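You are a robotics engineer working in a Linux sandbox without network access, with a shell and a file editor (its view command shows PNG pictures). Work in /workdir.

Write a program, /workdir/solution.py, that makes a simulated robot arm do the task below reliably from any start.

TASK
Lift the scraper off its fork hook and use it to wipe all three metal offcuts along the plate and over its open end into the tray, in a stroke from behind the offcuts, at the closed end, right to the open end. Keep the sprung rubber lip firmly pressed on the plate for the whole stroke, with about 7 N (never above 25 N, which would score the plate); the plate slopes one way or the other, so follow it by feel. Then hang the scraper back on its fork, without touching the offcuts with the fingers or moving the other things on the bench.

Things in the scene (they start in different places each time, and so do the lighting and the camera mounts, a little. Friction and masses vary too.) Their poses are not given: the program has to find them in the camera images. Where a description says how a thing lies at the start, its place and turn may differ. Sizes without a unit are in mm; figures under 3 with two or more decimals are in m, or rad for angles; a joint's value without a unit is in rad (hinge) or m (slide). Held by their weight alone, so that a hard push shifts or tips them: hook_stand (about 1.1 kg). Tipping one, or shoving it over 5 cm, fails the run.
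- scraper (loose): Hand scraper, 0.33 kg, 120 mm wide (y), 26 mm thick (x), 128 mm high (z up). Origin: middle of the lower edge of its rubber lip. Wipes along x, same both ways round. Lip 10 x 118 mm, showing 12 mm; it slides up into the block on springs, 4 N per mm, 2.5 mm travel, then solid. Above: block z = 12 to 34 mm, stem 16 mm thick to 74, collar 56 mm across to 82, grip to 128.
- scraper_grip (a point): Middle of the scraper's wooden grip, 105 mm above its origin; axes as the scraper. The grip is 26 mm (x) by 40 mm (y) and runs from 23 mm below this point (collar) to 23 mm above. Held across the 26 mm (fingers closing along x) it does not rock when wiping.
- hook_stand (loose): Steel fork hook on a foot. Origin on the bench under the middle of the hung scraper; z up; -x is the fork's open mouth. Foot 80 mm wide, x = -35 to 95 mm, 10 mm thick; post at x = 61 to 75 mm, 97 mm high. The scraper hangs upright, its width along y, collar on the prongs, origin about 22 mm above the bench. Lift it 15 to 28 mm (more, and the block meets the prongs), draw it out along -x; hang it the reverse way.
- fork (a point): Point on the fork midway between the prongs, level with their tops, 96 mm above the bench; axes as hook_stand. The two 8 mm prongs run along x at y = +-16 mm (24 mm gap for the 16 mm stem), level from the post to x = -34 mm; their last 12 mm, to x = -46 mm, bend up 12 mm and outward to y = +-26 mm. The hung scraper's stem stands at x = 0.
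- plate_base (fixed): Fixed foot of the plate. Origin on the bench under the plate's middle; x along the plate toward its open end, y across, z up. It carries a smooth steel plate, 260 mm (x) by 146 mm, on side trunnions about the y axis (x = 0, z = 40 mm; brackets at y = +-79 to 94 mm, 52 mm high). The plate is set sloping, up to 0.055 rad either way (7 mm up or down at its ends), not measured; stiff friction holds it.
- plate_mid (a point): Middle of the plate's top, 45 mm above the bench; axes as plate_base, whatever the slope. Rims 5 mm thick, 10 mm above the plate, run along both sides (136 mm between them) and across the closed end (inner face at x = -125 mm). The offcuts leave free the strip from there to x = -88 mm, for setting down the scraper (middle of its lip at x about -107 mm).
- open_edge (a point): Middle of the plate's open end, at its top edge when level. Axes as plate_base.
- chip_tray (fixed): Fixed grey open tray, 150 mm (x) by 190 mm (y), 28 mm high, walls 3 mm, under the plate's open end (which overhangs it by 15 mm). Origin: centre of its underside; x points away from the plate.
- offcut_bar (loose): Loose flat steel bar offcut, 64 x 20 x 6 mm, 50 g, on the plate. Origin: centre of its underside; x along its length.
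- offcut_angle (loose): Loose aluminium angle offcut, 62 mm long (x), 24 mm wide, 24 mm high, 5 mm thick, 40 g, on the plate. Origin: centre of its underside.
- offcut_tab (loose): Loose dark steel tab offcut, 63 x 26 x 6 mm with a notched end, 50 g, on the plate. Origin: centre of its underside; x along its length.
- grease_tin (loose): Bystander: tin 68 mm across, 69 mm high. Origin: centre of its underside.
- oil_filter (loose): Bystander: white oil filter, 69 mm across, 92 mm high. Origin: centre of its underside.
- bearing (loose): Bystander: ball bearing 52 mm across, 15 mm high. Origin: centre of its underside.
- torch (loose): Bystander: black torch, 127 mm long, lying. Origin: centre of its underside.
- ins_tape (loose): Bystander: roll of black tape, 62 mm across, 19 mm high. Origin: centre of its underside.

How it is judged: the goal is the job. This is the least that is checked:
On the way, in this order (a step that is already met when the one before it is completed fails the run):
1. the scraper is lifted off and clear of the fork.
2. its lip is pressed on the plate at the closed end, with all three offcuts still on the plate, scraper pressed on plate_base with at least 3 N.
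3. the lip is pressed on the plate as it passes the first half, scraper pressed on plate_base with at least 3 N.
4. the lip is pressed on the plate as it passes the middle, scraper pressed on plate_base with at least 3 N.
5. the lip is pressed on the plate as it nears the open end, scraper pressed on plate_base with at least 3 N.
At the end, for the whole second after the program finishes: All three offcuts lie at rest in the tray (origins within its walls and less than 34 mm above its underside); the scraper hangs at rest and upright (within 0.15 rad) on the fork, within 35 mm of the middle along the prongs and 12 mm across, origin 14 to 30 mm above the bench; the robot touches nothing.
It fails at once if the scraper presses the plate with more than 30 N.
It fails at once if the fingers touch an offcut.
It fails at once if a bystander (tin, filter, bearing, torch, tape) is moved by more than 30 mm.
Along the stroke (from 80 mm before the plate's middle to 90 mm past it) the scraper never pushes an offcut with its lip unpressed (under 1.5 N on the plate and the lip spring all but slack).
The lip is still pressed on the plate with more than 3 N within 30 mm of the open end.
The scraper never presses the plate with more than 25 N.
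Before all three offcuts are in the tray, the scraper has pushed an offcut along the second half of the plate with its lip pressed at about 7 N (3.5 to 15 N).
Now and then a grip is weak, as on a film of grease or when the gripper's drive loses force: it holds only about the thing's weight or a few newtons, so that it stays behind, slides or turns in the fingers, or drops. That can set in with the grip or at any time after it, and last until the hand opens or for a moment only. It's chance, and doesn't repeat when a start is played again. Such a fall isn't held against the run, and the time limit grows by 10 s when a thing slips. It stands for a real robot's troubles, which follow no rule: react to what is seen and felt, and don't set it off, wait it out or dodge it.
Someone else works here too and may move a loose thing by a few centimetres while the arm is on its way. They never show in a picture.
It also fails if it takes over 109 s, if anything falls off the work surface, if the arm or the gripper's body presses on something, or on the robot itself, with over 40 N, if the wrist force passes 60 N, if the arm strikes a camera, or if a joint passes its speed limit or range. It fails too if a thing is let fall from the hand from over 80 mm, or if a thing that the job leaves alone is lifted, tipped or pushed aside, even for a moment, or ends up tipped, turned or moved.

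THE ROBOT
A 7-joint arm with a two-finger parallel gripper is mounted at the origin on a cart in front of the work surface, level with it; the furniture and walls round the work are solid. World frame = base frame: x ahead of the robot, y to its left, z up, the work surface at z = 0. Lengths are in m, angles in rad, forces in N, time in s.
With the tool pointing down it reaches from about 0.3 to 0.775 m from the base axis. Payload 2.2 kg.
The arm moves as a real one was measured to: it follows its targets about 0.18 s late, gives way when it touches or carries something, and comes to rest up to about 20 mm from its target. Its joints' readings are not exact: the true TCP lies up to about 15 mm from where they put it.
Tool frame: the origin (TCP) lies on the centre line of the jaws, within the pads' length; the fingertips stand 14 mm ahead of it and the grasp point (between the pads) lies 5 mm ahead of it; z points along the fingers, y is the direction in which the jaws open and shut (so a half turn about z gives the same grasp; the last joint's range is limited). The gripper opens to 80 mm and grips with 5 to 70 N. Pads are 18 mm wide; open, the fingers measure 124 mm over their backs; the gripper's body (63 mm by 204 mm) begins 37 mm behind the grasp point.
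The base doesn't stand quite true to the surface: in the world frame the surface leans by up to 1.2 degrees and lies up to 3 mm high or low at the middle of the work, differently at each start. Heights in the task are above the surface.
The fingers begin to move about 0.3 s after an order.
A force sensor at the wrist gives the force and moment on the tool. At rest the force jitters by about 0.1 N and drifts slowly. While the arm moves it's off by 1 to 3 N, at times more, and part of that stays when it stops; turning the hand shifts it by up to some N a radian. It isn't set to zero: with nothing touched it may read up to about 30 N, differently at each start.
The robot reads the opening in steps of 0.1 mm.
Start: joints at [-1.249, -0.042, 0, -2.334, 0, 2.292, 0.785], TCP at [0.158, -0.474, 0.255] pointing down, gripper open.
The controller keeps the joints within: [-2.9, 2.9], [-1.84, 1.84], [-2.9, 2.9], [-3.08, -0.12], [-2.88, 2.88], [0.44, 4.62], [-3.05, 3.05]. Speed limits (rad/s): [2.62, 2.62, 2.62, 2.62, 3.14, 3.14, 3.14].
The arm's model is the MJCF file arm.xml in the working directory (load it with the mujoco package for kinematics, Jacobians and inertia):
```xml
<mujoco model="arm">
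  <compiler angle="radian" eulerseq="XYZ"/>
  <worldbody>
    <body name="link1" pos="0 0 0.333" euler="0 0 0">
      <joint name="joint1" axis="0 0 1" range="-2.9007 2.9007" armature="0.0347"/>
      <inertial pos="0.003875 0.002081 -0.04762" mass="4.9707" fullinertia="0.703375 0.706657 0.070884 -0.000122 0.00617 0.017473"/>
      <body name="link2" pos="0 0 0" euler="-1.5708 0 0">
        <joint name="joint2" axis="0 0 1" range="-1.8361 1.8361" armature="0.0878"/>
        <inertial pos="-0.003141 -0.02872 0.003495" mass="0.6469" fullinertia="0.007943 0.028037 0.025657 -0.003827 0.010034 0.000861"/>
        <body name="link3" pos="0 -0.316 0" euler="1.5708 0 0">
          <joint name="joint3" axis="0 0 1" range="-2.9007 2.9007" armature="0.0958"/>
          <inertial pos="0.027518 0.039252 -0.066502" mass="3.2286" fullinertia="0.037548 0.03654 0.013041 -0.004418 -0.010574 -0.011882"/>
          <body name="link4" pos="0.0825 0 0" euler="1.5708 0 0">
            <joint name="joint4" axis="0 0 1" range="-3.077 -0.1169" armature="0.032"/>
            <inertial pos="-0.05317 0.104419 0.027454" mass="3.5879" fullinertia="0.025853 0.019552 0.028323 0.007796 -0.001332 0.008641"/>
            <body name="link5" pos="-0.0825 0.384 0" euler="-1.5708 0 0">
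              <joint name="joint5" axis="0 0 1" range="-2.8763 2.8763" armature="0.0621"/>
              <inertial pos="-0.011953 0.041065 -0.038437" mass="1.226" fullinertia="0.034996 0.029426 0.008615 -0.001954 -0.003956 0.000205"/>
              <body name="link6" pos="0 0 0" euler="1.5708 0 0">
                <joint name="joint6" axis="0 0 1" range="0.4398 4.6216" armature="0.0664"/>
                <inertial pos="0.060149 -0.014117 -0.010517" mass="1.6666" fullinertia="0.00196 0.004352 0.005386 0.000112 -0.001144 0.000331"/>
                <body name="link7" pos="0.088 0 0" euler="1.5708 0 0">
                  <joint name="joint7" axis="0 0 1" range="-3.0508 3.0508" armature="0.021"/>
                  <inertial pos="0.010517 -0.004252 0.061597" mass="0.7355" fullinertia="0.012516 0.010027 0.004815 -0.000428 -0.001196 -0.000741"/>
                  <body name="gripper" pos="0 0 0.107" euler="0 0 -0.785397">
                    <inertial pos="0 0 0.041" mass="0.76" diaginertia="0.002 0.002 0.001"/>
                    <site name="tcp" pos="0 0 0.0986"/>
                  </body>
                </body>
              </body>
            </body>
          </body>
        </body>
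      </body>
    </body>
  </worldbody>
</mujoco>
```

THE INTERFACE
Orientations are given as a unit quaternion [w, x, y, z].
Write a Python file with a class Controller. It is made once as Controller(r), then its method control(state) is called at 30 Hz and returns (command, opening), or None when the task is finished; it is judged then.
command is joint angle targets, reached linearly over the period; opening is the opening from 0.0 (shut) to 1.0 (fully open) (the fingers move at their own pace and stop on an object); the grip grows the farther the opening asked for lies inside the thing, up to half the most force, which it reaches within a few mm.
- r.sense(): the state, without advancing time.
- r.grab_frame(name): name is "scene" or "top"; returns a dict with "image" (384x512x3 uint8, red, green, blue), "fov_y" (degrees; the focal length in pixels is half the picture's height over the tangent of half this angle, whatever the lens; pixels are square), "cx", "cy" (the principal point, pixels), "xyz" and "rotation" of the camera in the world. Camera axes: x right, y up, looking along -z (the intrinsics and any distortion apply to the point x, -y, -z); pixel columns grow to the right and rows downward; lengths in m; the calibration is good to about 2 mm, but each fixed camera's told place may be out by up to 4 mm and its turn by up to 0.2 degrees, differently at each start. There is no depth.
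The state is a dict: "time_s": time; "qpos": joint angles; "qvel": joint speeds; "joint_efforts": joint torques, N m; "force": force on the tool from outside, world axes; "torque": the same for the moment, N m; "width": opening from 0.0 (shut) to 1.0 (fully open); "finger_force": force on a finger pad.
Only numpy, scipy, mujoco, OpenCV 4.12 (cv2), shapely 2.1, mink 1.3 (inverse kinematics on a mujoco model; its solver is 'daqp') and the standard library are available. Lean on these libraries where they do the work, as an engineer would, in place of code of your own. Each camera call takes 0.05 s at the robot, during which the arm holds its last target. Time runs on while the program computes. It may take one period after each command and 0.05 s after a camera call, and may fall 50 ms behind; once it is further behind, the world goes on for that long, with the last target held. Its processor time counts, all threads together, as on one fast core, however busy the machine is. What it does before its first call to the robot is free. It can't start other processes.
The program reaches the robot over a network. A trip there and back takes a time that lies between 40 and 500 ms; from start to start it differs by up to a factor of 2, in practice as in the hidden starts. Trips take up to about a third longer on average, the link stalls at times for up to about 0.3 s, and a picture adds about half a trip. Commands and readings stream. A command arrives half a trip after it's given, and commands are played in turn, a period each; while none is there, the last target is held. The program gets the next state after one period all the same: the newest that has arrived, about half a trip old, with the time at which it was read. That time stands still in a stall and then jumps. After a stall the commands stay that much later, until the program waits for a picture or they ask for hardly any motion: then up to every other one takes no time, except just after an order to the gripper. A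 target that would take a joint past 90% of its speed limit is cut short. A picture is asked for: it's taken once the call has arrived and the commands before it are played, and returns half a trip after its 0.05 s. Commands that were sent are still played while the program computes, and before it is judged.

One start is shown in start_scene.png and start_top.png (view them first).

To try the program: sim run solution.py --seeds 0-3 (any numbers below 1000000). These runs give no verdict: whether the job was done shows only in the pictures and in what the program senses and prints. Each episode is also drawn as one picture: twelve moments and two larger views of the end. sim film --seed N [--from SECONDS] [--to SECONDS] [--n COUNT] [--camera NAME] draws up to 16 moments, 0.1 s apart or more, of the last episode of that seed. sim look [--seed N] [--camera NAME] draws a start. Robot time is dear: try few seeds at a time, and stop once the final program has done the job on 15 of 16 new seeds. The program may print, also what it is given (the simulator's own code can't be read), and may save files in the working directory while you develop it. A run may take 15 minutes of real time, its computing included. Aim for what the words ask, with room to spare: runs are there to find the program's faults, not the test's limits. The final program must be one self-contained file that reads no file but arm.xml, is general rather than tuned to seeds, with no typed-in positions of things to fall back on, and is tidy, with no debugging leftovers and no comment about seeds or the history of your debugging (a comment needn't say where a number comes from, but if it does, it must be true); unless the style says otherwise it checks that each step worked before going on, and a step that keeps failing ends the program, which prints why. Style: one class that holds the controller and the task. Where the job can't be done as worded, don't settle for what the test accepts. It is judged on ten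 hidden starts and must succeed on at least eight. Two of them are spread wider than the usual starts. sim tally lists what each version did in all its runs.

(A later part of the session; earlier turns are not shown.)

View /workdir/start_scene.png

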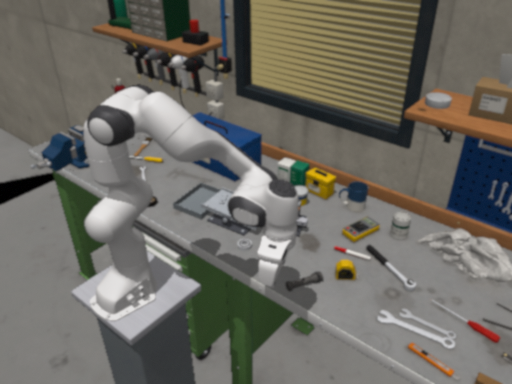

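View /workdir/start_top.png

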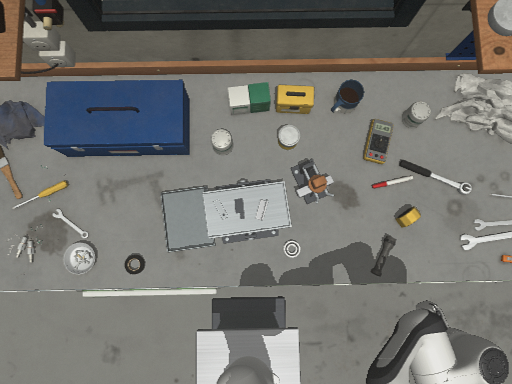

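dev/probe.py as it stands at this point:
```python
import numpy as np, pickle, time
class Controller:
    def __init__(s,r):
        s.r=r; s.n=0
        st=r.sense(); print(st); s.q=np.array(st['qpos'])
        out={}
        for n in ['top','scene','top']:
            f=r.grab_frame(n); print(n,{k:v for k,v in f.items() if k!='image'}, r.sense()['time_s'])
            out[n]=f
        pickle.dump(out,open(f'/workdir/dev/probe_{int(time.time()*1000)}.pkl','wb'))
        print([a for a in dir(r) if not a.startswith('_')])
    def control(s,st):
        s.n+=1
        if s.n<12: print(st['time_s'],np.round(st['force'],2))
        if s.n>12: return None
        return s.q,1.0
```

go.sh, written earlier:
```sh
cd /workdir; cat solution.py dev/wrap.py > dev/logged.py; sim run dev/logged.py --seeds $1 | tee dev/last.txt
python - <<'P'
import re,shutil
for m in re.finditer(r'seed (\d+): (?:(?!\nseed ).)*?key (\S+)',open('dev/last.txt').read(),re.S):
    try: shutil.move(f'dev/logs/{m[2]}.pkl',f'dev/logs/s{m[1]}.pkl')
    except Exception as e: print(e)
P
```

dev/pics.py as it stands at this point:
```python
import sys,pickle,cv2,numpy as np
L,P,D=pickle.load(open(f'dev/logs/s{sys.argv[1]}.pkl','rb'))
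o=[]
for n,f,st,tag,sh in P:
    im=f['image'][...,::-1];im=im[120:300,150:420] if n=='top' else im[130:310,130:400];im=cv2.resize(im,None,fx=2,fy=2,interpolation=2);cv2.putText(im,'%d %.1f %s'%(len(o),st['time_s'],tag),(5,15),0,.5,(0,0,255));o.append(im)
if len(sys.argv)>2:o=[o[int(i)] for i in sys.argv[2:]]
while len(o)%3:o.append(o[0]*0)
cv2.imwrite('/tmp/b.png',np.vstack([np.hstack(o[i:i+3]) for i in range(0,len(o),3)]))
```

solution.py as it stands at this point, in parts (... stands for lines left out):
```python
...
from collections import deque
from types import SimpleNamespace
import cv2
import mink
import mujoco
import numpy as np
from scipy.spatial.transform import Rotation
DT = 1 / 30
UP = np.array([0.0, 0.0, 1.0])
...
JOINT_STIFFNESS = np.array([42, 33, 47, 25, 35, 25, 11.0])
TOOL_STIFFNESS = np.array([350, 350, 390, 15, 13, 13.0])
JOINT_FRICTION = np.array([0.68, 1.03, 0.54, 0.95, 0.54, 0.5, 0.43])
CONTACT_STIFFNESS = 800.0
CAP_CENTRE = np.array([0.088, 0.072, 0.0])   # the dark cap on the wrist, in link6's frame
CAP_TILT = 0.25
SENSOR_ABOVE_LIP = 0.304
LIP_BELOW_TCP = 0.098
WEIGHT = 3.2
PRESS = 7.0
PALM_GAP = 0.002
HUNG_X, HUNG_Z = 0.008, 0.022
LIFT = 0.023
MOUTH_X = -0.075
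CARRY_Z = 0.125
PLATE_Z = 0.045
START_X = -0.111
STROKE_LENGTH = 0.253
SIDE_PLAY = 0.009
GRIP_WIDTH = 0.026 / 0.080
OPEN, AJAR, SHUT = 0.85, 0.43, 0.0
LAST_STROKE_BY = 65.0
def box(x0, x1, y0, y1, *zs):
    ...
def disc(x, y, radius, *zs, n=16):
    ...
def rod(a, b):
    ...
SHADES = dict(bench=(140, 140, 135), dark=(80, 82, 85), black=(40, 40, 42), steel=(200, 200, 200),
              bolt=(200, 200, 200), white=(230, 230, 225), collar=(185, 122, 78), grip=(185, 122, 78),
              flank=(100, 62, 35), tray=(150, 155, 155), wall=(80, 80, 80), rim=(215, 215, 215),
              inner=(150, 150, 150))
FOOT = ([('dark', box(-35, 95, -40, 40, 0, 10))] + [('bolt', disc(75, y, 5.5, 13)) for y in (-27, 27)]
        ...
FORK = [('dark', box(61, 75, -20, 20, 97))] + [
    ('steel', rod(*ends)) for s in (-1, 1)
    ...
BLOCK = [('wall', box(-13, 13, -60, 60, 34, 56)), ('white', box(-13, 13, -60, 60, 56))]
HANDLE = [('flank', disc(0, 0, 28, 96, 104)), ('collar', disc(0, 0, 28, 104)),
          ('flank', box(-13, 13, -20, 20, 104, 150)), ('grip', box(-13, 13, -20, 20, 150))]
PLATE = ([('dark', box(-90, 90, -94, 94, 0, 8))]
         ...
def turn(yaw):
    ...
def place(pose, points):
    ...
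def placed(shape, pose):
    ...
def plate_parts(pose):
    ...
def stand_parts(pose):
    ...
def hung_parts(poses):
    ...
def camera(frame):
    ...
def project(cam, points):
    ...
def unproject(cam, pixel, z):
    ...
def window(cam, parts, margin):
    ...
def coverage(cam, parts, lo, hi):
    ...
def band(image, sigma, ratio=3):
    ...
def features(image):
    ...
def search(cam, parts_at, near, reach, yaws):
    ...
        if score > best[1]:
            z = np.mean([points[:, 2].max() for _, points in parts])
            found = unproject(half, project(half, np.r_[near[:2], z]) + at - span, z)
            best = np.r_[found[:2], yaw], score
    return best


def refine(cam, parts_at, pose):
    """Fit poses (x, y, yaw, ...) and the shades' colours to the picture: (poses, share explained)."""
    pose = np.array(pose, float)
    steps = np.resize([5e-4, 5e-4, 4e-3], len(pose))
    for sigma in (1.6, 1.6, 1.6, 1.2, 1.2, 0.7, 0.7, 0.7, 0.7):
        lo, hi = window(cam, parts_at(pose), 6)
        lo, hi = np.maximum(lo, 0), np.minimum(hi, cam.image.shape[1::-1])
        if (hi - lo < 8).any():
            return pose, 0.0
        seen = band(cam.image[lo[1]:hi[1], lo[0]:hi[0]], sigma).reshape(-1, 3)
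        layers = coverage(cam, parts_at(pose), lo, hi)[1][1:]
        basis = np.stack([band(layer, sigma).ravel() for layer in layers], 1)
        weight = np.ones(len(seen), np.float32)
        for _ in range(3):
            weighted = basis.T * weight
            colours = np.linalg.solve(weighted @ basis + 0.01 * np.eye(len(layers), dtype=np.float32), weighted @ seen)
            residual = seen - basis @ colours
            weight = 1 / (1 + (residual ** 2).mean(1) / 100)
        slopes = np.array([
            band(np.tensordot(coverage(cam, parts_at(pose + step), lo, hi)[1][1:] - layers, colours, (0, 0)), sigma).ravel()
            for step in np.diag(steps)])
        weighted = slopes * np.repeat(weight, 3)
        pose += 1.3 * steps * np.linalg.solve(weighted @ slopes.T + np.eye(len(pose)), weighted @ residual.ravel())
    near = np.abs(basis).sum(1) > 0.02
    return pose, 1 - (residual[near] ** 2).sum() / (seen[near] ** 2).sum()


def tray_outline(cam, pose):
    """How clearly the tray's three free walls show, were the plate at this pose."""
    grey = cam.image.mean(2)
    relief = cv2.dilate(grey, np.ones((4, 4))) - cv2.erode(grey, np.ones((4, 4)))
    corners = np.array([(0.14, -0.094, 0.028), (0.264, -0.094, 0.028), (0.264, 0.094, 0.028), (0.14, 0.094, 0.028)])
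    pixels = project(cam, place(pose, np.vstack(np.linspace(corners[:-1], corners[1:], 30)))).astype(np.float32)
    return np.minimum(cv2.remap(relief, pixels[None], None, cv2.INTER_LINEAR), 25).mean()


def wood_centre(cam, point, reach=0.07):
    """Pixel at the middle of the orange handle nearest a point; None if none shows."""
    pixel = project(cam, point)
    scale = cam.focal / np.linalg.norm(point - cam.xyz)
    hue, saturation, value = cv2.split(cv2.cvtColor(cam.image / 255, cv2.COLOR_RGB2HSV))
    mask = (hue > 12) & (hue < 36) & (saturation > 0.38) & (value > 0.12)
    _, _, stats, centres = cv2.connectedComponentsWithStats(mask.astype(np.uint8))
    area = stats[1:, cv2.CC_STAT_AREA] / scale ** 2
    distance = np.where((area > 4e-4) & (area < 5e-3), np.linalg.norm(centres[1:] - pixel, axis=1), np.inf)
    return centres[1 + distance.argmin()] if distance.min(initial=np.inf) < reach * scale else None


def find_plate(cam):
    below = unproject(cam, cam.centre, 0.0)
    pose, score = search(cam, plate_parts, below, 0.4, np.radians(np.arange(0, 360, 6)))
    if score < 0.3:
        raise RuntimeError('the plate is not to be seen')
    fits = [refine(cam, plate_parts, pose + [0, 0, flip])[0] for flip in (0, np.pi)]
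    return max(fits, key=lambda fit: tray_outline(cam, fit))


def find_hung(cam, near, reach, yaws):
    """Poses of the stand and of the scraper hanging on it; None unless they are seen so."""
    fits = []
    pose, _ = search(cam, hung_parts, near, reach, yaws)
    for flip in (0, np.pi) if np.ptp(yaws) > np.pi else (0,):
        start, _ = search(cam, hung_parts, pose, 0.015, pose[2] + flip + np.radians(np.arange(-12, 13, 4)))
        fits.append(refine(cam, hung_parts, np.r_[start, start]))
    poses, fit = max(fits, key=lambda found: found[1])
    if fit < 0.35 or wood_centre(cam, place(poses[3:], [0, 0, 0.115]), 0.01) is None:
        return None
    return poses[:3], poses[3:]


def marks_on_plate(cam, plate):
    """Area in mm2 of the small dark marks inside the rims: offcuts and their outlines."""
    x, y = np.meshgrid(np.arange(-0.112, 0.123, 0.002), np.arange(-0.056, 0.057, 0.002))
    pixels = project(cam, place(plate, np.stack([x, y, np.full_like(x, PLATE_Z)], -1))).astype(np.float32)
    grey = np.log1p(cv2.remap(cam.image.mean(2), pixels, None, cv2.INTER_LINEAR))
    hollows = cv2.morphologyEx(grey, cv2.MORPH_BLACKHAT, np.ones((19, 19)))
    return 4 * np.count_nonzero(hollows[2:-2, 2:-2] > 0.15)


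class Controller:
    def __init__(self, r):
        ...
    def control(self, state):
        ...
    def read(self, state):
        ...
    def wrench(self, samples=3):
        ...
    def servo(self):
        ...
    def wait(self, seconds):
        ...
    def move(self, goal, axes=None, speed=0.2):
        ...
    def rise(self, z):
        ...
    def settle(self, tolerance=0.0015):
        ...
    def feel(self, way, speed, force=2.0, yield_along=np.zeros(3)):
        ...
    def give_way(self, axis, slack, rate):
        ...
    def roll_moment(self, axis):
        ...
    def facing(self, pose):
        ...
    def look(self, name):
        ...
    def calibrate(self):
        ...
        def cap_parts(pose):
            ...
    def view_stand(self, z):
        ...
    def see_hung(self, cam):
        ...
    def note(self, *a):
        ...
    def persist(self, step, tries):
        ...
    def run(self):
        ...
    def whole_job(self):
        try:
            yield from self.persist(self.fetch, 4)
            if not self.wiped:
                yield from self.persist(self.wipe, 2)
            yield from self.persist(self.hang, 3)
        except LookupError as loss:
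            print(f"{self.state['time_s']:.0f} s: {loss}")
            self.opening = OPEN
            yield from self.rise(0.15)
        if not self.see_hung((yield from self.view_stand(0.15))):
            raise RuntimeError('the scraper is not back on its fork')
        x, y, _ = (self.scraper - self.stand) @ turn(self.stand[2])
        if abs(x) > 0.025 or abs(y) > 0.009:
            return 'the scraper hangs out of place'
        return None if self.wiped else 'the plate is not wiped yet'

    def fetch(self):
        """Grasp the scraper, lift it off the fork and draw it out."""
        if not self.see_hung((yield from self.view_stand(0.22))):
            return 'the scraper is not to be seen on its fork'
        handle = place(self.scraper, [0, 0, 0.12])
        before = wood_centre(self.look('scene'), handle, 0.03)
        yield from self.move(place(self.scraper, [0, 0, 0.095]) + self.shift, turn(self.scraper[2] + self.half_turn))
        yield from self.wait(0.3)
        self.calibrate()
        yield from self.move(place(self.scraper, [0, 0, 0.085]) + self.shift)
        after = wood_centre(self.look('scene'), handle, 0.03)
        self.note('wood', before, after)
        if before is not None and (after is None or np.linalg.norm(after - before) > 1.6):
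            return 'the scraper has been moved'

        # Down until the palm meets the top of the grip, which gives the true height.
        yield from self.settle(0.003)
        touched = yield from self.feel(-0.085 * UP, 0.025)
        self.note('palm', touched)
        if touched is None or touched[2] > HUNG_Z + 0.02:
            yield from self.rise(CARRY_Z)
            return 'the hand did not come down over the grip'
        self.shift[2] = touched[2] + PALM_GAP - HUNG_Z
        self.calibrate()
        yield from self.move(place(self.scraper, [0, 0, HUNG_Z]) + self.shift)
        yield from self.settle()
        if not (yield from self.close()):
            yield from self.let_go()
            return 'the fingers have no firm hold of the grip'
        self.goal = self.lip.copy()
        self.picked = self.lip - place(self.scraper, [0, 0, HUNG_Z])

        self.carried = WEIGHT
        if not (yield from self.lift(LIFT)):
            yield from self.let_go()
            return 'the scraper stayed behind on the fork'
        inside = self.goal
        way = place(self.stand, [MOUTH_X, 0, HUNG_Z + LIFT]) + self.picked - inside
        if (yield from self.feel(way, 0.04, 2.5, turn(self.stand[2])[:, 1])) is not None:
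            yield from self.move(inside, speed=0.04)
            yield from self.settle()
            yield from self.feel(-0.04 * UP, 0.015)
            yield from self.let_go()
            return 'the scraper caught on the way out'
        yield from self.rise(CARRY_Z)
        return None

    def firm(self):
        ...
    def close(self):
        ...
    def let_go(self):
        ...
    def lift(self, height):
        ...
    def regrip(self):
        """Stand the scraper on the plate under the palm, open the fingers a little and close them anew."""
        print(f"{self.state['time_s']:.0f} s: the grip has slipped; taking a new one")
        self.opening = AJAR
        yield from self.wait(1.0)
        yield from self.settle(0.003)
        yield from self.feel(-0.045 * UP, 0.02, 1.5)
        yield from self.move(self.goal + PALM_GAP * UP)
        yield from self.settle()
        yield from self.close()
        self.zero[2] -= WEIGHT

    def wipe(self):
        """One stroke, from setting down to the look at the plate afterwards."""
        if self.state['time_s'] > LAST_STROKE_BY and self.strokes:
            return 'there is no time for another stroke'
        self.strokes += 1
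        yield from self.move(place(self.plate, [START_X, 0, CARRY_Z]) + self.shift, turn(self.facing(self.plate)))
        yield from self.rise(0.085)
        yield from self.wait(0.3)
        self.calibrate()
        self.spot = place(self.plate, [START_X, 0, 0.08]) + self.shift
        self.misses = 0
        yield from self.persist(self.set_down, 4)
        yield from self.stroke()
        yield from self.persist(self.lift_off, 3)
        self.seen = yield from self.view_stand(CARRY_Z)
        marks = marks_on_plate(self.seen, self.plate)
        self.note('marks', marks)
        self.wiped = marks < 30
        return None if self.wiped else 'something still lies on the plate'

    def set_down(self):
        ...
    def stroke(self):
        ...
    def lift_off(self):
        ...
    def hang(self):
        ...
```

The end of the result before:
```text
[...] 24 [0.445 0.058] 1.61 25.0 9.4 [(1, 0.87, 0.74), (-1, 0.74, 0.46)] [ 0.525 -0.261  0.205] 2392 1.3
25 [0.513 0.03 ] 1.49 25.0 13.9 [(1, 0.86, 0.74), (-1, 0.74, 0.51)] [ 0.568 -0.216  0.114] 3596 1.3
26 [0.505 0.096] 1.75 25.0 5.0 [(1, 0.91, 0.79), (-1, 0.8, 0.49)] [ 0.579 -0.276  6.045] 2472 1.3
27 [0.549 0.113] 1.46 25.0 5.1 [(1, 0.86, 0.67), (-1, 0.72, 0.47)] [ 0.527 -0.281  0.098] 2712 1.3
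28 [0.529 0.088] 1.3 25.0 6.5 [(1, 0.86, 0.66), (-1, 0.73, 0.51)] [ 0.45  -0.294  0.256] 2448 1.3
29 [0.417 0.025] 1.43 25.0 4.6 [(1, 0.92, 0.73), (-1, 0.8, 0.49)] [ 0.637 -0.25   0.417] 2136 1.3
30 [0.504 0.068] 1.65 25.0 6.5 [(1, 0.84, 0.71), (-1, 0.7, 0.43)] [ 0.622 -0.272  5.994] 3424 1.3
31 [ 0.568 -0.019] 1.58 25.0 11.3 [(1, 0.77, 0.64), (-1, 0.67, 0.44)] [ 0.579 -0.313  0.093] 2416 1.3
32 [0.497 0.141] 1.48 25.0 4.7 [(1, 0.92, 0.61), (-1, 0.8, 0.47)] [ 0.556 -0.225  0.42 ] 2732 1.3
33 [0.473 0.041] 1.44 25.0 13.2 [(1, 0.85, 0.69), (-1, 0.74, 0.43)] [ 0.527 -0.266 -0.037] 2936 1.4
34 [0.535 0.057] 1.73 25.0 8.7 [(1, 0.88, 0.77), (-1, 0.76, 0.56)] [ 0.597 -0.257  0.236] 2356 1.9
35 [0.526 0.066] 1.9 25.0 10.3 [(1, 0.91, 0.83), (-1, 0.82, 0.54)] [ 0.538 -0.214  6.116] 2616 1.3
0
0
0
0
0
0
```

```bash
cd /workdir; python - <<'E'
s=open('solution.py').read()
s=s.replace("""        start, _ = search(cam, hung_parts, pose, 0.015, pose[2] + flip + np.radians(np.arange(-12, 13, 4)))
        fits.append(refine(cam, hung_parts, np.r_[start, start]))
    poses, fit = max(fits, key=lambda found: found[1])
""","""        start, score = search(cam, hung_parts, pose, 0.015, pose[2] + flip + np.radians(np.arange(-12, 13, 4)))
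        fits.append((*refine(cam, hung_parts, np.r_[start, start]), score))
    poses, fit, _ = max(fits, key=lambda found: found[1] + found[2])
""").replace("if fit < 0.35 or wood","if fit < 0.25 or wood").replace("cv2.INTER_LINEAR), 25).mean()","cv2.INTER_LINEAR), 40).mean()")
s=s.replace("""        self.opening = AJAR
""","""        self.opening, self.carried = AJAR, 0.0
""").replace("""        yield from self.close()
        self.zero[2] -= WEIGHT
""","""        yield from self.close()
        self.carried = WEIGHT
        self.zero[2] -= WEIGHT
""")
open('solution.py','w').write(s)
exec(open('dev/tv.py').read().split('def job')[0])
o=[]
for k in (7,20,21,23):
    cam=camera(fr[k]);p=find_plate(cam);h=find_hung(cam,p,.55,np.radians(np.arange(0,360,12)))
    im=cv2.resize(fr[k]['image'][...,::-1],None,fx=4,fy=4,interpolation=2);im0=im.copy()
    for sh,P in plate_parts(p)+hung_parts(np.r_[h[0],h[1]]):
        if sh in('rim','wall','dark','steel','grip','white'): cv2.polylines(im,[cv2.convexHull(((project(cam,P)+.5)*4).astype('i4'))],True,(0,0,255))
    o.append(np.hstack([im0[600:1080,560:1460],im[600:1080,560:1460]]))
cv2.imwrite('/tmp/b.png',np.vstack(o))
E
```

View /tmp/b.png

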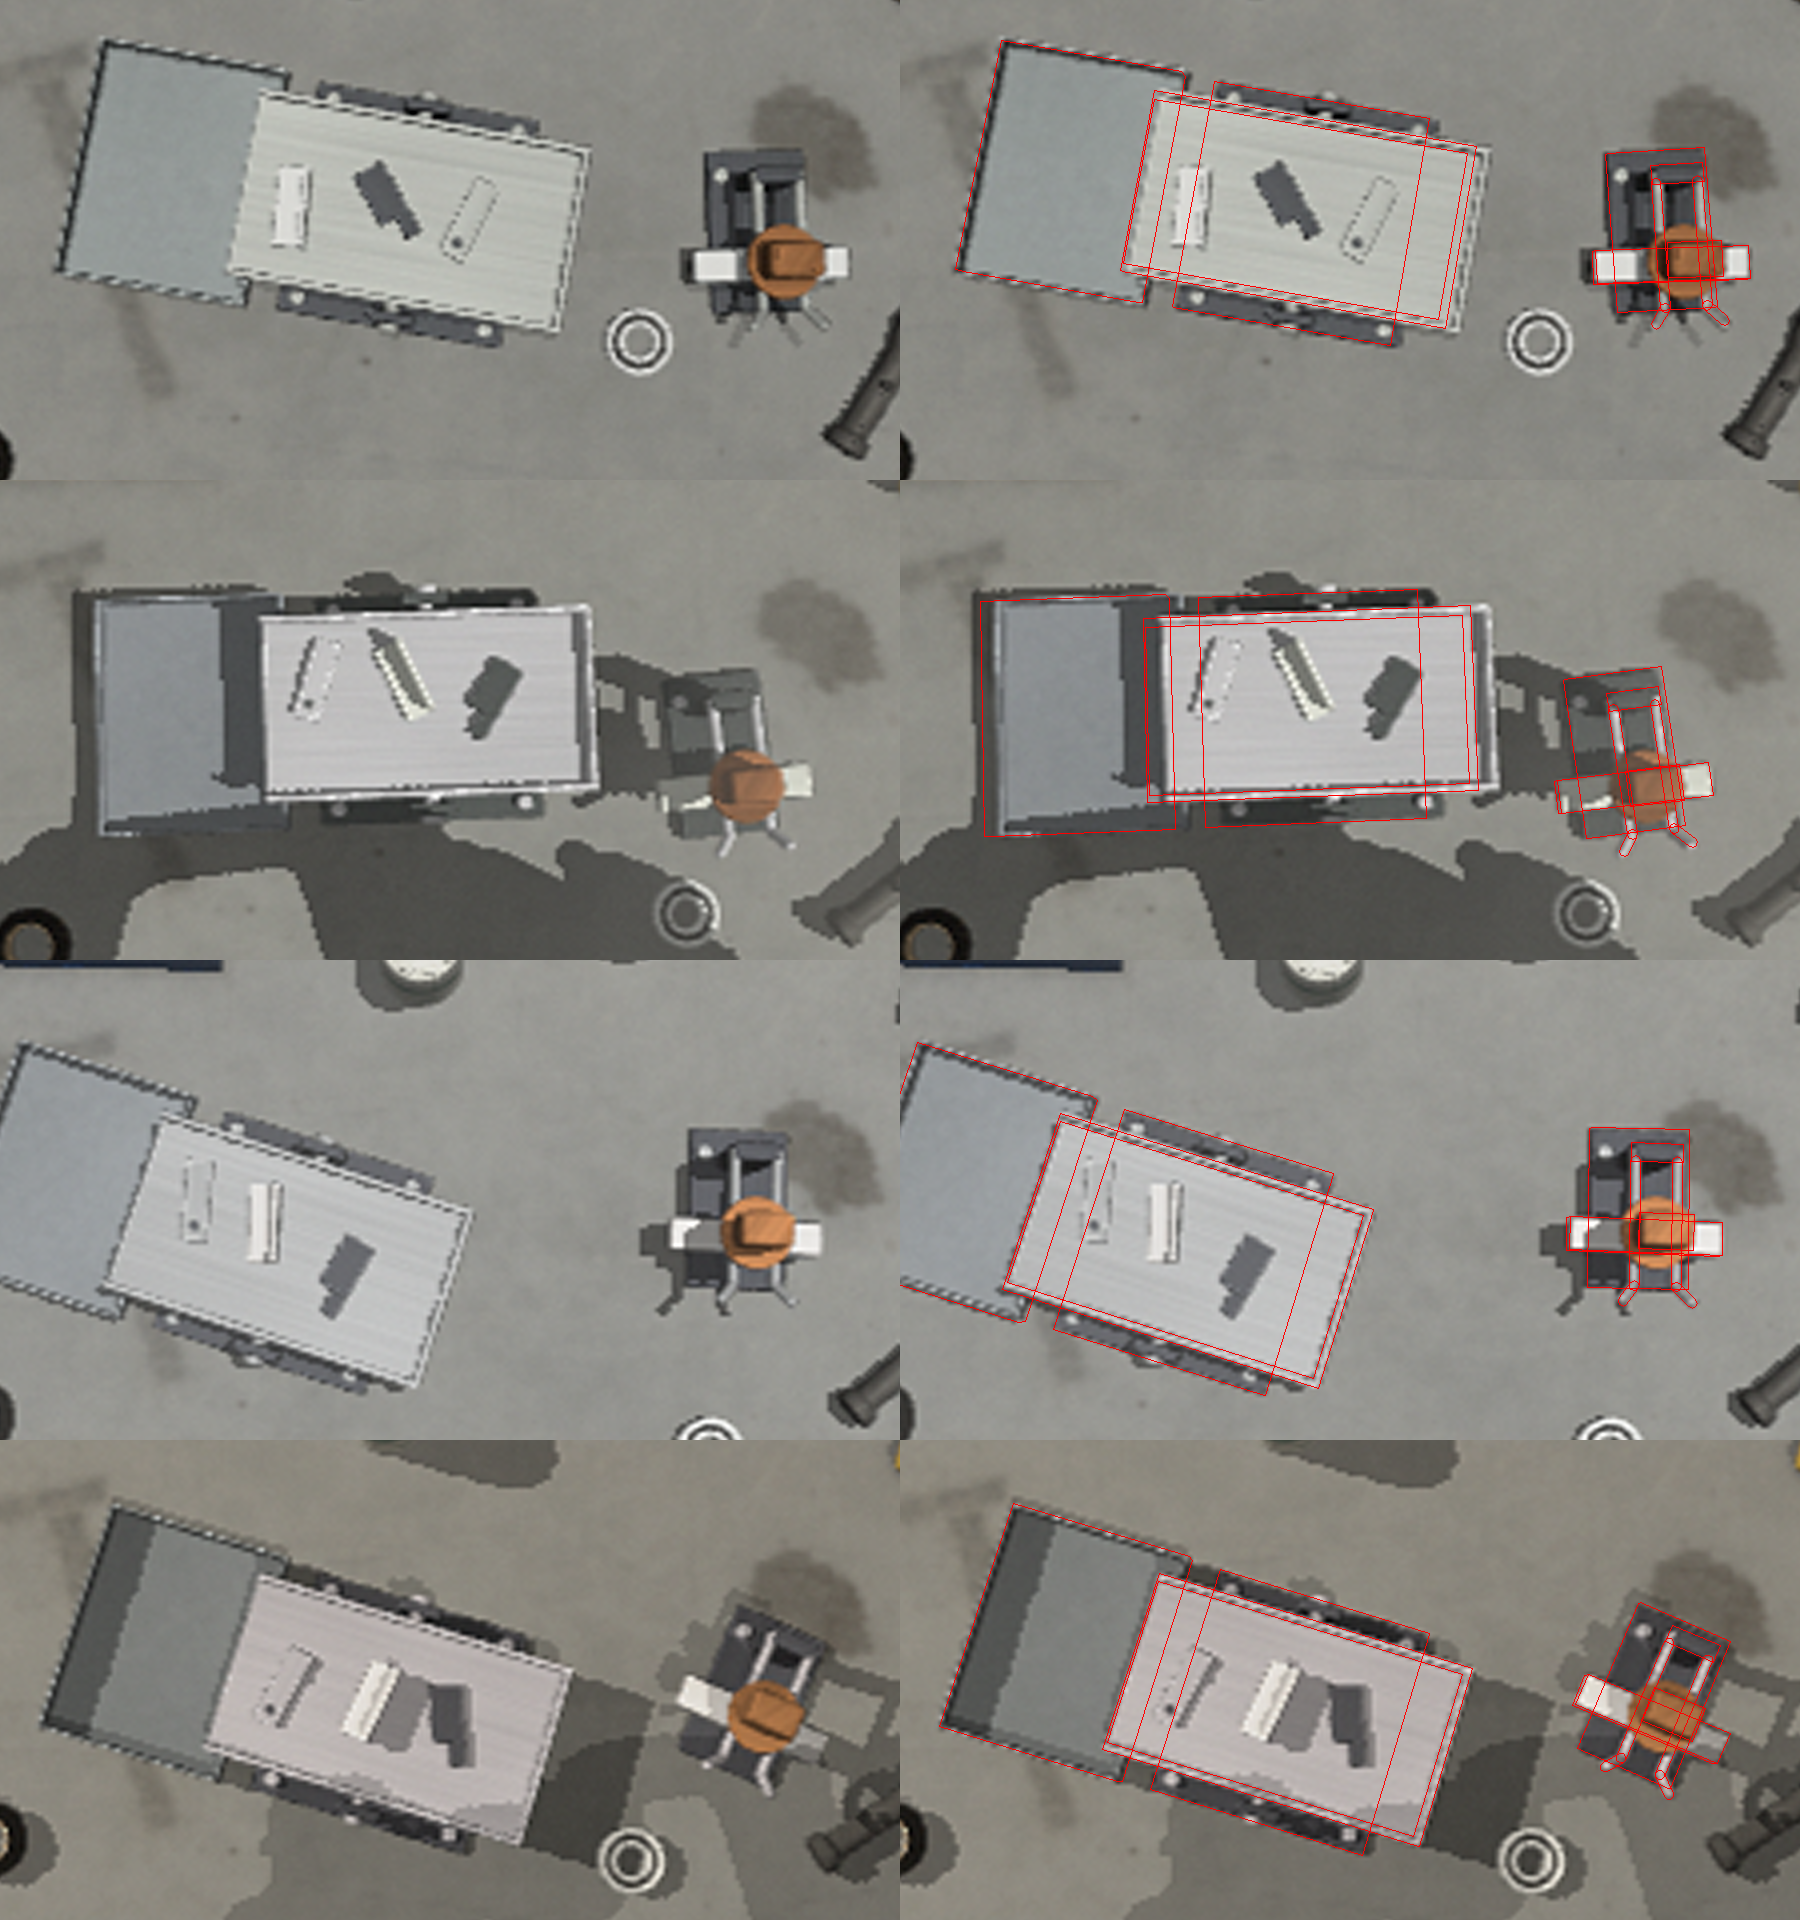

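```bash
cd /workdir; mkdir -p dev/fr; cat > dev/probe.py <<'E'
import pickle
class Controller:
    def __init__(s,r):
        f=r.grab_frame('top'); pickle.dump(f,open('/workdir/dev/fr/%.5f.pkl'%f['xyz'][0],'wb'))
    def control(s,st): return None
E
sim run dev/probe.py --seeds 7-26 | tail -1
python - <<'E'
s=open('solution.py').read()
s=s.replace("def refine(cam, parts_at, pose):","def refine(cam, parts_at, pose, blurs=(1.6, 1.6, 1.6, 1.2, 1.2, 0.7, 0.7, 0.7, 0.7)):").replace("for sigma in (1.6, 1.6, 1.6, 1.2, 1.2, 0.7, 0.7, 0.7, 0.7):","for sigma in blurs:")
a=s.index("def tray_outline");b=s.index("def wood_centre")
s=s[:a]+'''def sample(cam, image, pose, points):
    """An image's values at a grid of points given in a thing's frame."""
    return cv2.remap(image, project(cam, place(pose, points)).astype(np.float32), None, cv2.INTER_LINEAR)


def outline(x0, x1, half_width, z):
    """Points along the four sides of a rectangle: -y, +x, +y, -x."""
    corners = np.array([(x0, -half_width, z), (x1, -half_width, z), (x1, half_width, z), (x0, half_width, z)])
    return np.linspace(corners, np.roll(corners, -1, 0), 40, axis=1)


def tray_shows(cam, plate):
    """How clearly the tray's three free walls show, were the plate at this pose."""
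    relief = cv2.morphologyEx(cam.image.mean(2), cv2.MORPH_GRADIENT, np.ones((4, 4)))
    return np.minimum(sample(cam, relief, plate, outline(0.14, 0.264, 0.094, 0.028)[:3]), 40).mean()


def rim_shows(cam, grey, plate):
    """How much brighter it is just inside the plate's outline than just outside; shadows leave that so."""
    inside, outside = (sample(cam, grey, plate, outline(-0.13 - d, 0.13 + d, 0.073 + d, 0.053)) for d in (-0.0025, 0.003))
    return np.clip(inside - outside, -0.3, 0.3).mean()


'''+s[b:]
s=s.replace("    return max(fits, key=lambda fit: tray_outline(cam, fit))\n","""    pose = max(fits, key=lambda fit: tray_shows(cam, fit))
    grey = np.log1p(cam.image.mean(2))
    nearby = [pose + turn(pose[2]) @ np.array([x, y, yaw]) / 1000
              for x in range(-21, 22, 2) for y in range(-6, 7, 2) for yaw in (-20, 0, 20)]
    return refine(cam, plate_parts, max(nearby, key=lambda near: rim_shows(cam, grey, near)), (0.7,) * 3)[0]
""")
s=s.replace("""    pixels = project(cam, place(plate, np.stack([x, y, np.full_like(x, PLATE_Z)], -1))).astype(np.float32)
    grey = np.log1p(cv2.remap(cam.image.mean(2), pixels, None, cv2.INTER_LINEAR))
""","""    grey = np.log1p(sample(cam, cam.image.mean(2), plate, np.dstack([x, y, np.full_like(x, PLATE_Z)])))
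""")
open('solution.py','w').write(s)
E
cat > dev/tv.py <<'E'
import sys,glob,pickle,time; sys.path.insert(0,'.')
from solution import *
import multiprocessing as mp
cv2.setNumThreads(1);np.set_printoptions(precision=3,suppress=True,linewidth=200)
fr=[pickle.load(open(p,'rb'))[1][0][1] for p in sorted(glob.glob('dev/logs/s*.pkl'))]+[pickle.load(open(p,'rb')) for p in sorted(glob.glob('dev/fr/*'))]
def job(k):
    cam=camera(fr[k]);p=find_plate(cam);h=find_hung(cam,p,.55,np.radians(np.arange(0,360,12)))
    X,Y=np.meshgrid(np.arange(-150,280,1.2)/1e3,np.arange(-105,105,1.2)/1e3);im=sample(cam,cam.image,p,np.dstack([X,Y,0*X+.053]))[...,::-1].clip(0,255).astype('u1').copy()
    for x in(-130,130):
        for y in(-73,73): cv2.drawMarker(im,(round((x+150)/1.2),round((y+105)/1.2)),(0,0,255),0,12)
    print(k,p,round(float(tray_shows(cam,p))),round(float(tray_shows(cam,p+[0,0,np.pi]))),round(float(rim_shows(cam,np.log1p(cam.image.mean(2)),p)),2),h[0],(h[1]-h[0])@turn(h[0][2]))
    return im
o=mp.Pool(4).map(job,range(len(fr)))
while len(o)%5:o.append(o[0]*0)
cv2.imwrite('/tmp/b.png',np.vstack([np.hstack(o[i:i+5]) for i in range(0,len(o),5)]))
E
OMP_NUM_THREADS=1 python dev/tv.py | sort -n
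```

View /tmp/b.png

```text
20 run
0 [ 0.473 -0.041  1.23 ] 40 13 0.27 [ 0.472 -0.311 -0.086] [ 0.008  0.001 -0.008]
1 [ 0.584 -0.069  1.829] 40 8 0.25 [ 0.398 -0.351  0.279] [ 0.007  0.002 -0.017]
2 [0.506 0.053 1.284] 40 8 0.26 [ 0.596 -0.224  0.34 ] [ 0.002 -0.    -0.004]
3 [ 0.455 -0.002  1.629] 40 16 0.22 [ 0.542 -0.281  0.07 ] [ 0.001  0.001 -0.001]
4 [0.542 0.04  7.563] 40 7 0.18 [ 0.476 -0.346  6.291] [ 0.008  0.002 -0.011]
5 [0.464 0.037 1.42 ] 40 13 0.27 [ 0.507 -0.287  0.304] [-0.001  0.002 -0.009]
6 [0.47  0.014 1.49 ] 40 23 0.23 [ 0.458 -0.231  0.042] [-0.003  0.001 -0.006]
7 [0.493 0.108 1.276] 40 9 0.25 [ 0.669 -0.239  5.99 ] [-0.     0.001  0.003]
8 [0.505 0.074 1.348] 40 6 0.23 [ 0.632 -0.169  0.35 ] [0.003 0.001 0.002]
9 [0.527 0.05  1.824] 40 13 0.25 [ 0.662 -0.216  5.912] [-0.002  0.001  0.005]
10 [0.469 0.071 1.759] 40 16 0.28 [ 0.466 -0.189  6.069] [ 0.005  0.001 -0.006]
11 [ 0.463 -0.056  1.243] 40 20 0.29 [ 0.486 -0.301  6.071] [ 0.005 -0.     0.008]
12 [0.471 0.023 1.297] 40 18 0.29 [ 0.464 -0.261  5.886] [0.006 0.001 0.009]
13 [0.496 0.122 1.258] 40 13 0.22 [ 0.515 -0.182  0.236] [ 0.     0.001 -0.005]
14 [ 0.451 -0.043  1.473] 40 19 0.26 [ 0.501 -0.281 -0.09 ] [0.005 0.001 0.007]
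15 [0.441 0.082 1.583] 40 14 0.24 [ 0.511 -0.231  0.183] [ 0.004  0.001 -0.007]
16 [0.571 0.099 1.665] 40 5 0.28 [ 0.562 -0.262  6.024] [ 0.002  0.001 -0.006]
17 [0.52  0.1   1.721] 40 4 0.18 [ 0.582 -0.269  6.014] [ 0.005  0.    -0.008]
18 [ 0.512 -0.002  1.591] 34 18 0.29 [ 0.441 -0.242  0.107] [-0.     0.003 -0.011]
19 [0.515 0.009 1.383] 40 21 0.21 [ 0.467 -0.271  0.028] [ 0.001  0.002 -0.013]
20 [0.46  0.08  1.771] 40 17 0.23 [ 0.508 -0.202  0.333] [ 0.005  0.001 -0.004]
21 [ 0.477 -0.105  1.486] 40 19 0.24 [ 0.417 -0.34  -0.066] [-0.002  0.002 -0.023]
22 [0.512 0.023 1.477] 40 19 0.27 [ 0.566 -0.222  0.108] [ 0.004  0.    -0.003]
23 [0.53  0.098 1.328] 40 13 0.2 [ 0.515 -0.214  6.144] [-0.     0.001  0.003]
24 [ 0.445 -0.061  1.676] 40 16 0.27 [ 0.527 -0.316 -0.061] [ 0.006  0.001 -0.006]
25 [0.47  0.139 1.402] 40 5 0.24 [ 0.557 -0.196  0.402] [-0.004  0.001 -0.007]
26 [0.482 0.115 1.29 ] 40 6 0.22 [ 0.496 -0.247 -0.009] [ 0.005  0.002 -0.007]
```

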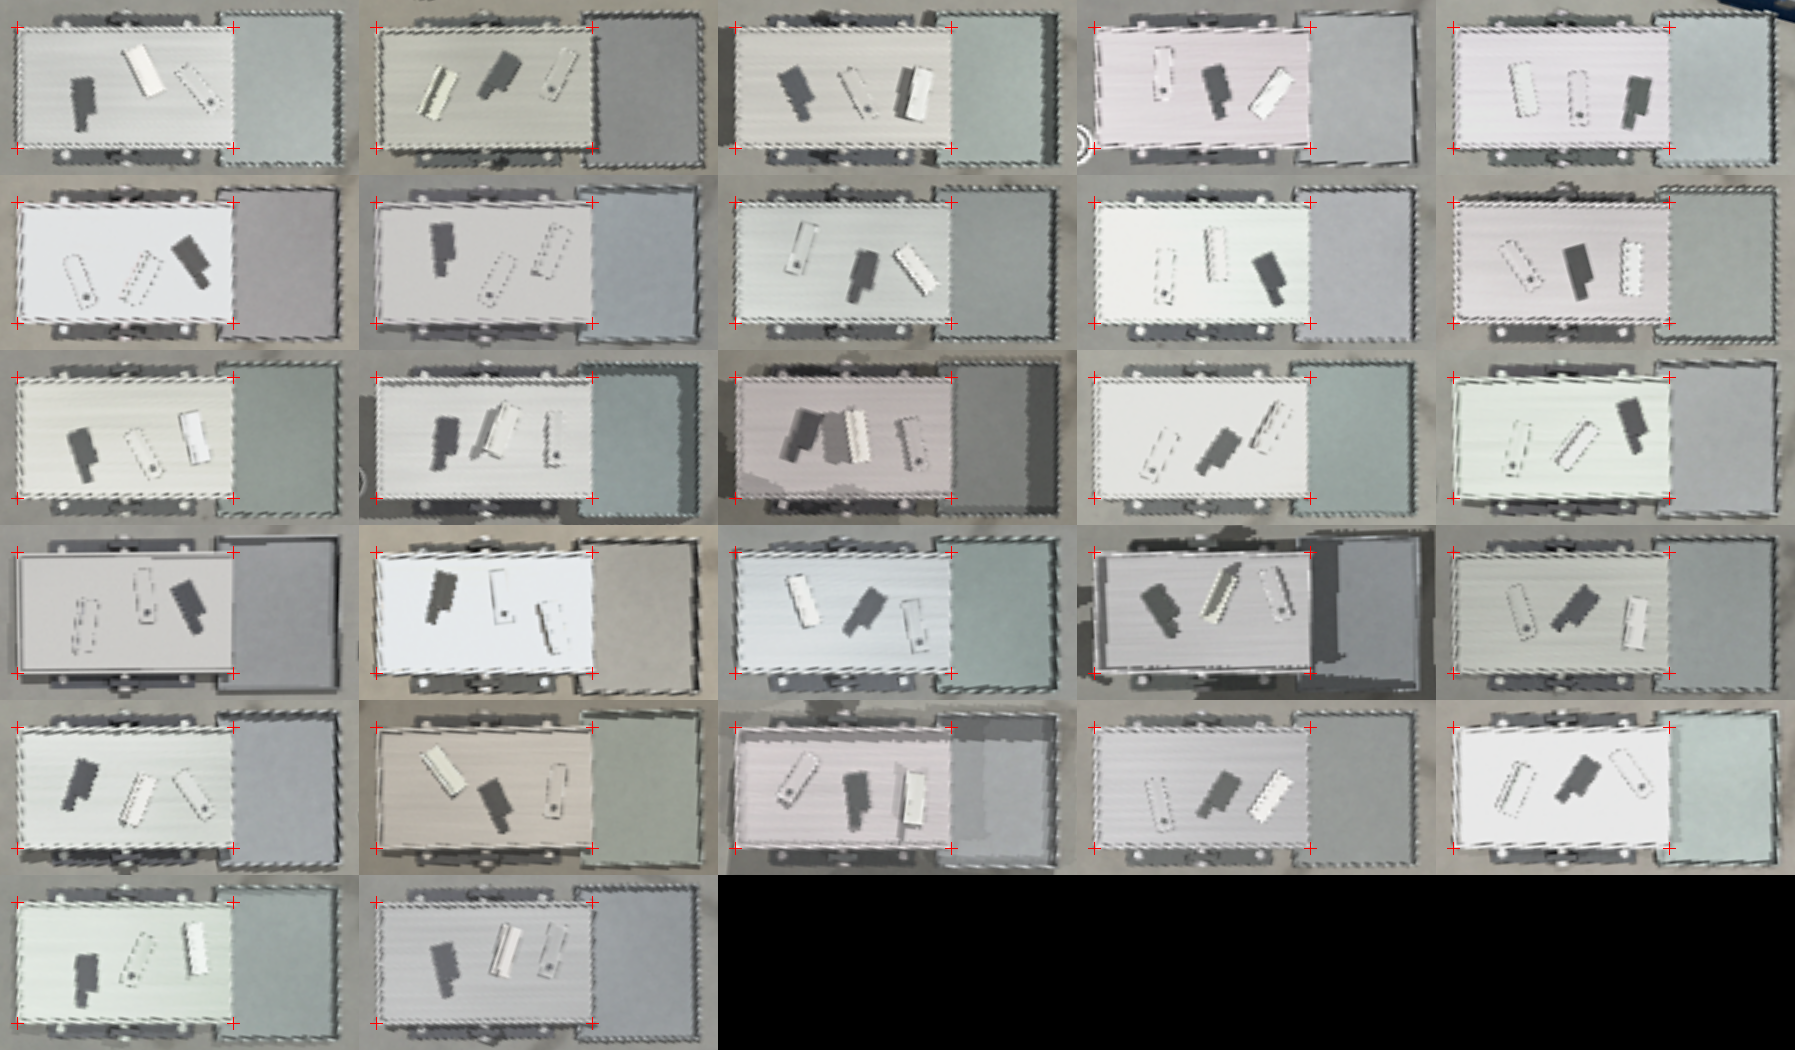

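```bash
cd /workdir; python - <<'E'
s=open('solution.py').read()
s=s.replace("np.arange(-0.112, 0.123, 0.002)","np.arange(-0.1, 0.123, 0.002)")
s=s.replace("""    hollows = cv2.morph""","""    grey -= np.median(grey, axis=1, keepdims=True)   # takes out the side rims' shadows
    hollows = cv2.morph""")
s=s.replace("""            if not self.wiped:
                yield from self.persist(self.wipe, 2)
""","""            while self.should_wipe():
                yield from self.wipe()
""")
s=s.replace("""        if not self.see_hung((yield from self.view_stand(0.15))):
""","""        cam = yield from self.view_stand(0.15)
        if not self.see_hung(cam):
""")
s=s.replace("""        return None if self.wiped else 'the plate is not wiped yet'
""","""        self.wiped = self.wiped or self.strokes > 0 and plate_is_clear(cam, self.plate)
        if self.wiped:
            return None
        if self.should_wipe():
            return 'the plate is not wiped yet'
        raise RuntimeError('something still lies on the plate')

    def should_wipe(self):
        return not self.wiped and (self.strokes == 0 or self.strokes < 3 and self.state['time_s'] < LAST_STROKE_BY)
""")
s=s.replace("""        if self.state['time_s'] > LAST_STROKE_BY and self.strokes:
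            return 'there is no time for another stroke'
        self.strokes += 1
""","").replace("""        yield from self.stroke()
""","""        yield from self.stroke()
        self.strokes += 1
""")
s=s.replace("""        marks = marks_on_plate(self.seen, self.plate)
        self.note('marks', marks)
        self.wiped = marks < 30
        return None if self.wiped else 'something still lies on the plate'
""","""        self.wiped = plate_is_clear(self.seen, self.plate)
        self.note('clear', self.wiped)
""")
s=s.replace('''def marks_on_plate(cam, plate):
    """Area in mm2 of the small dark marks inside the rims: offcuts and their outlines."""''','''def plate_is_clear(cam, plate):
    """Whether the plate is free of small dark marks, such as an offcut or its outline makes."""''').replace("return 4 * np.count_nonzero(hollows[2:-2, 2:-2] > 0.15)","return np.count_nonzero(hollows[2:-2, 2:-2] > 0.15) < 8")
open('solution.py','w').write(s)
E
bash dev/go.sh 7-12
```

```text
seed 7: ran (66.12 s, 1.98 s of it while the program computed)
  peaks (forces smoothed over 0.04 s; joint_speed as a share of its limit): {'wrist_N': 8.46, 'joint_speed': 0.27}
  printed:
    key 0.4004
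    0.2 plate [0.5148 0.0093 1.3825]
    4.0 hung [ 0.4671 -0.2714  0.0225] [ 0.001   0.0021 -0.0077]
    6.3 cap 0.575 [-0.0019 -0.0028]
    7.0 wood [283.9674 227.1739] [284.4083 227.6154]
    10.6 palm [ 0.4661 -0.2718  0.0214]
    11.0 cap 0.535 [-0.0018 -0.0011]
    16.1 lift [-0.6808  0.0999  0.2752 -0.0079 -0.0121  0.0014] 34.672
    22.5 cap 0.392 [-0.0001 -0.0003]
    26.0 down [-111.1293    0.5452   44.6835] -0.079
    31.3 centre [-111.        5.2087   48.6835] back [-128.5162    5.7354   48.2195]
    33.1 again [-114.0381    6.39     44.8213]
    44.0 end -0.021 [-1.7014 -6.0315  7.2602 -1.7176  0.476  -0.0437]
    46.0 lift [ 0.1545 -0.1373  0.23   -0.0007  0.003  -0.0002] 34.795
    50.4 clear True
    50.4 stand 0.642 [-0.     -0.0002 -0.0053]
    60.5 rest [ 0.0819  0.0006 -0.0223] -0.067
    64.5 hung [ 0.4672 -0.2714  0.0216] [ 0.006  -0.0003 -0.0256]
    The plate is clear and the scraper hangs on its fork.
    ff [0, 1, 13, 34, 35]
seed 8: ran (66.33 s, 1.78 s of it while the program computed)
  peaks (forces smoothed over 0.04 s; joint_speed as a share of its limit): {'wrist_N': 7.17, 'joint_speed': 0.32}
  printed:
    key 0.3960
    0.2 plate [0.5711 0.0992 1.6646]
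    4.3 hung [ 0.5622 -0.2622  6.0232] [ 0.0022  0.0006 -0.0044]
    6.6 cap 0.396 [ 0.0006 -0.0026]
    7.3 wood [298.7921 214.9944] [298.7403 215.6039]
    10.8 palm [ 0.5656 -0.2649  0.0262]
    11.0 cap 0.444 [-0.001   0.0013]
    15.9 lift [ 0.0696 -0.1956  0.0443  0.0044  0.0028 -0.0017] 34.357
    22.8 cap 0.467 [-0.0013  0.0002]
    26.6 down [-111.2737   -0.2346   40.7727] 0.081
    31.6 centre [-111.       -0.9855   44.7727] back [-126.3322   -0.9088   44.9862]
    33.4 again [-113.2149   -0.3525   40.7796]
    43.8 end 0.011 [ 0.2206 -3.7082  7.0125 -1.1901 -0.0966  0.0094]
    45.9 lift [ 0.2185  0.1289  0.2143 -0.0049  0.0096 -0.0005] 34.848
    50.8 clear True
    50.8 stand 0.905 [-0.     -0.0002  0.0022]
    60.8 rest [ 0.0824 -0.     -0.0225] -0.021
    64.8 hung [ 0.5622 -0.2623  6.024 ] [ 0.0006 -0.0006  0.0124]
    The plate is clear and the scraper hangs on its fork.
    ff [0, 34, 35]
seed 9: ran (62.62 s, 1.88 s of it while the program computed)
  peaks (forces smoothed over 0.04 s; joint_speed as a share of its limit): {'wrist_N': 6.8, 'joint_speed': 0.28}
  printed:
    key 0.4027
    0.2 plate [0.4596 0.0795 1.7708]
    4.1 hung [ 0.5079 -0.2018  0.3331] [ 0.0046  0.0013 -0.0036]
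    6.3 cap 0.546 [-0.0053 -0.0048]
    7.0 wood [279.5389 212.2073] [279.8588 213.2529]
    10.4 palm [ 0.5072 -0.2038  0.0267]
    10.6 cap 0.562 [-0.0052 -0.0023]
    15.2 lift [-0.0461 -0.044   0.2222  0.0048 -0.0076  0.0008] 34.776
    21.8 cap 0.356 [-0.0059 -0.0022]
    24.9 down [-111.2489    0.085    49.2951] 0.006
    29.2 centre [-111.        2.5843   53.2951] back [-125.134     2.7697   53.657 ]
    31.0 again [-111.2856    3.4577   49.6137]
    41.5 end -0.007 [ 0.675  -4.129   7.0004 -1.2053 -0.2054  0.0074]
    43.6 lift [-0.4094 -0.1262 -0.5604 -0.0036  0.0158 -0.0061] 34.845
    48.1 clear True
    48.1 stand 0.816 [-0.     -0.0003  0.0039]
    57.1 rest [ 0.0827 -0.0001 -0.0196] -0.043
    61.1 hung [ 0.5079 -0.2017  0.3335] [ 0.0057 -0.0014  0.014 ]
    The plate is clear and the scraper hangs on its fork.
    ff [0, 1, 30, 35]
seed 10: ran (64.66 s, 1.93 s of it while the program computed)
  peaks (forces smoothed over 0.04 s; joint_speed as a share of its limit): {'wrist_N': 7.93, 'joint_speed': 0.28}
  printed:
    key 0.4192
    0.2 plate [0.5305 0.0982 1.3283]
    4.1 hung [ 0.5149 -0.2135  6.1389] [-0.0006  0.0004  0.0089]
    6.3 cap 0.521 [-0.0005 -0.0028]
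    6.9 wood [281.0615 211.4804] [281.3128 212.1788]
    10.3 palm [ 0.5144 -0.2159  0.0259]
    10.5 cap 0.505 [-0.0003 -0.0018]
    15.2 lift [ 0.5364  0.0095 -0.1677 -0.0042 -0.0075  0.0023] 34.433
    21.5 cap 0.493 [-0.0009 -0.0007]
    24.5 down [-111.3385   -0.0859   50.5881] 0.01
    29.1 centre [-111.       -0.7719   54.5881] back [-123.4575   -2.7034   54.4023]
    31.8 again [-110.0027   -1.3824   50.8406]
    42.7 end 0.014 [-1.3344 -4.8318  7.0665 -1.4183  0.4014  0.0226]
    44.9 lift [ 0.2507 -0.1061  0.1843  0.0007 -0.008  -0.0056] 34.804
    49.6 clear True
    49.6 stand 0.775 [-0.     -0.0007  0.0078]
    59.4 rest [ 0.0823 -0.     -0.0225] 0.006
    63.1 hung [ 0.5149 -0.214   6.1461] [ 0.0052 -0.0004  0.0731]
    The plate is clear and the scraper hangs on its fork.
    ff [0, 1, 19, 34, 35]
seed 11: ran (63.72 s, 1.49 s of it while the program computed)
  peaks (forces smoothed over 0.04 s; joint_speed as a share of its limit): {'wrist_N': 6.87, 'joint_speed': 0.33}
  printed:
    key 0.3784
    0.2 plate [ 0.4628 -0.056   1.2432]
    3.4 hung [ 0.4865 -0.301   6.0709] [ 0.0053 -0.0004  0.0078]
    5.7 cap 0.519 [ 0.0039 -0.0032]
    6.4 wood [303.61  226.505] [303.575 226.445]
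    9.9 palm [ 0.4952 -0.3054  0.0244]
    10.2 cap 0.601 [ 0.0039 -0.    ]
    14.9 lift [ 0.0872  0.189   0.0558 -0.0077 -0.0094  0.0005] 34.304
    21.5 cap 0.51 [0.0045 0.0003]
    25.0 down [-111.2226    0.266    42.7727] -0.064
    29.8 centre [-111.        2.0319   46.7727] back [-124.7431    2.4119   46.2864]
    31.6 again [-110.7499    2.9442   43.0189]
    42.1 end 0.004 [-1.5769 -3.4694  6.9987 -0.9957  0.4126  0.0019]
    44.2 lift [ 0.079   0.1443 -0.1859 -0.0044  0.0043 -0.0013] 34.918
    48.5 clear True
    48.5 stand 0.871 [ 0.0001  0.0001 -0.001 ]
    58.1 rest [ 0.0821 -0.0003 -0.0223] 0.008
    62.1 hung [ 0.4865 -0.301   6.0706] [ 0.0036 -0.0017 -0.003 ]
    The plate is clear and the scraper hangs on its fork.
    ff [0, 34, 35]
seed 12: ran (64.48 s, 2.21 s of it while the program computed)
  peaks (forces smoothed over 0.04 s; joint_speed as a share of its limit): {'wrist_N': 6.77, 'joint_speed': 0.26}
  printed:
    key 0.3741
    0.2 plate [0.5046 0.0741 1.3482]
    4.8 hung [ 0.6325 -0.1691  0.3501] [0.0028 0.0015 0.0016]
    7.4 cap 0.569 [ 0.002  -0.0048]
    8.0 wood [295.4941 193.0294] [295.8062 194.3643]
    11.2 palm [ 0.6368 -0.1721  0.0303]
    11.5 cap 0.529 [-0.0016 -0.0015]
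    16.2 lift [ 0.0876 -0.1572  0.2858  0.0015 -0.0137  0.0057] 34.592
    22.2 cap 0.399 [-0.0004 -0.0024]
    25.6 down [-111.3343   -0.0607   44.9083] 0.037
    29.7 centre [-111.        4.9154   48.9083] back [-123.1028    3.8901   49.0886]
    31.9 again [-109.6846    5.283    45.1068]
    43.1 end 0.001 [-0.524  -3.7232  6.6557 -1.0118  0.125  -0.0136]
    45.1 lift [ 0.1729  0.0191 -0.1117  0.0043  0.0061 -0.0033] 34.956
    49.6 clear True
    49.6 stand 0.815 [ 0.     -0.0001  0.0008]
    59.0 rest [ 0.0823 -0.0003 -0.0224] 0.03
    62.9 hung [ 0.6325 -0.169   0.3502] [ 0.0049 -0.0012  0.0088]
    The plate is clear and the scraper hangs on its fork.
    ff [0, 12, 34, 35]
seed 7 drawn, picture: /workdir/pics/film_37_7.png
seed 8 drawn, picture: /workdir/pics/film_37_8.png
seed 9 drawn, picture: /workdir/pics/film_37_9.png
seed 10 drawn, picture: /workdir/pics/film_37_10.png
seed 11 drawn, picture: /workdir/pics/film_37_11.png
seed 12 drawn, picture: /workdir/pics/film_37_12.png
6 run
```

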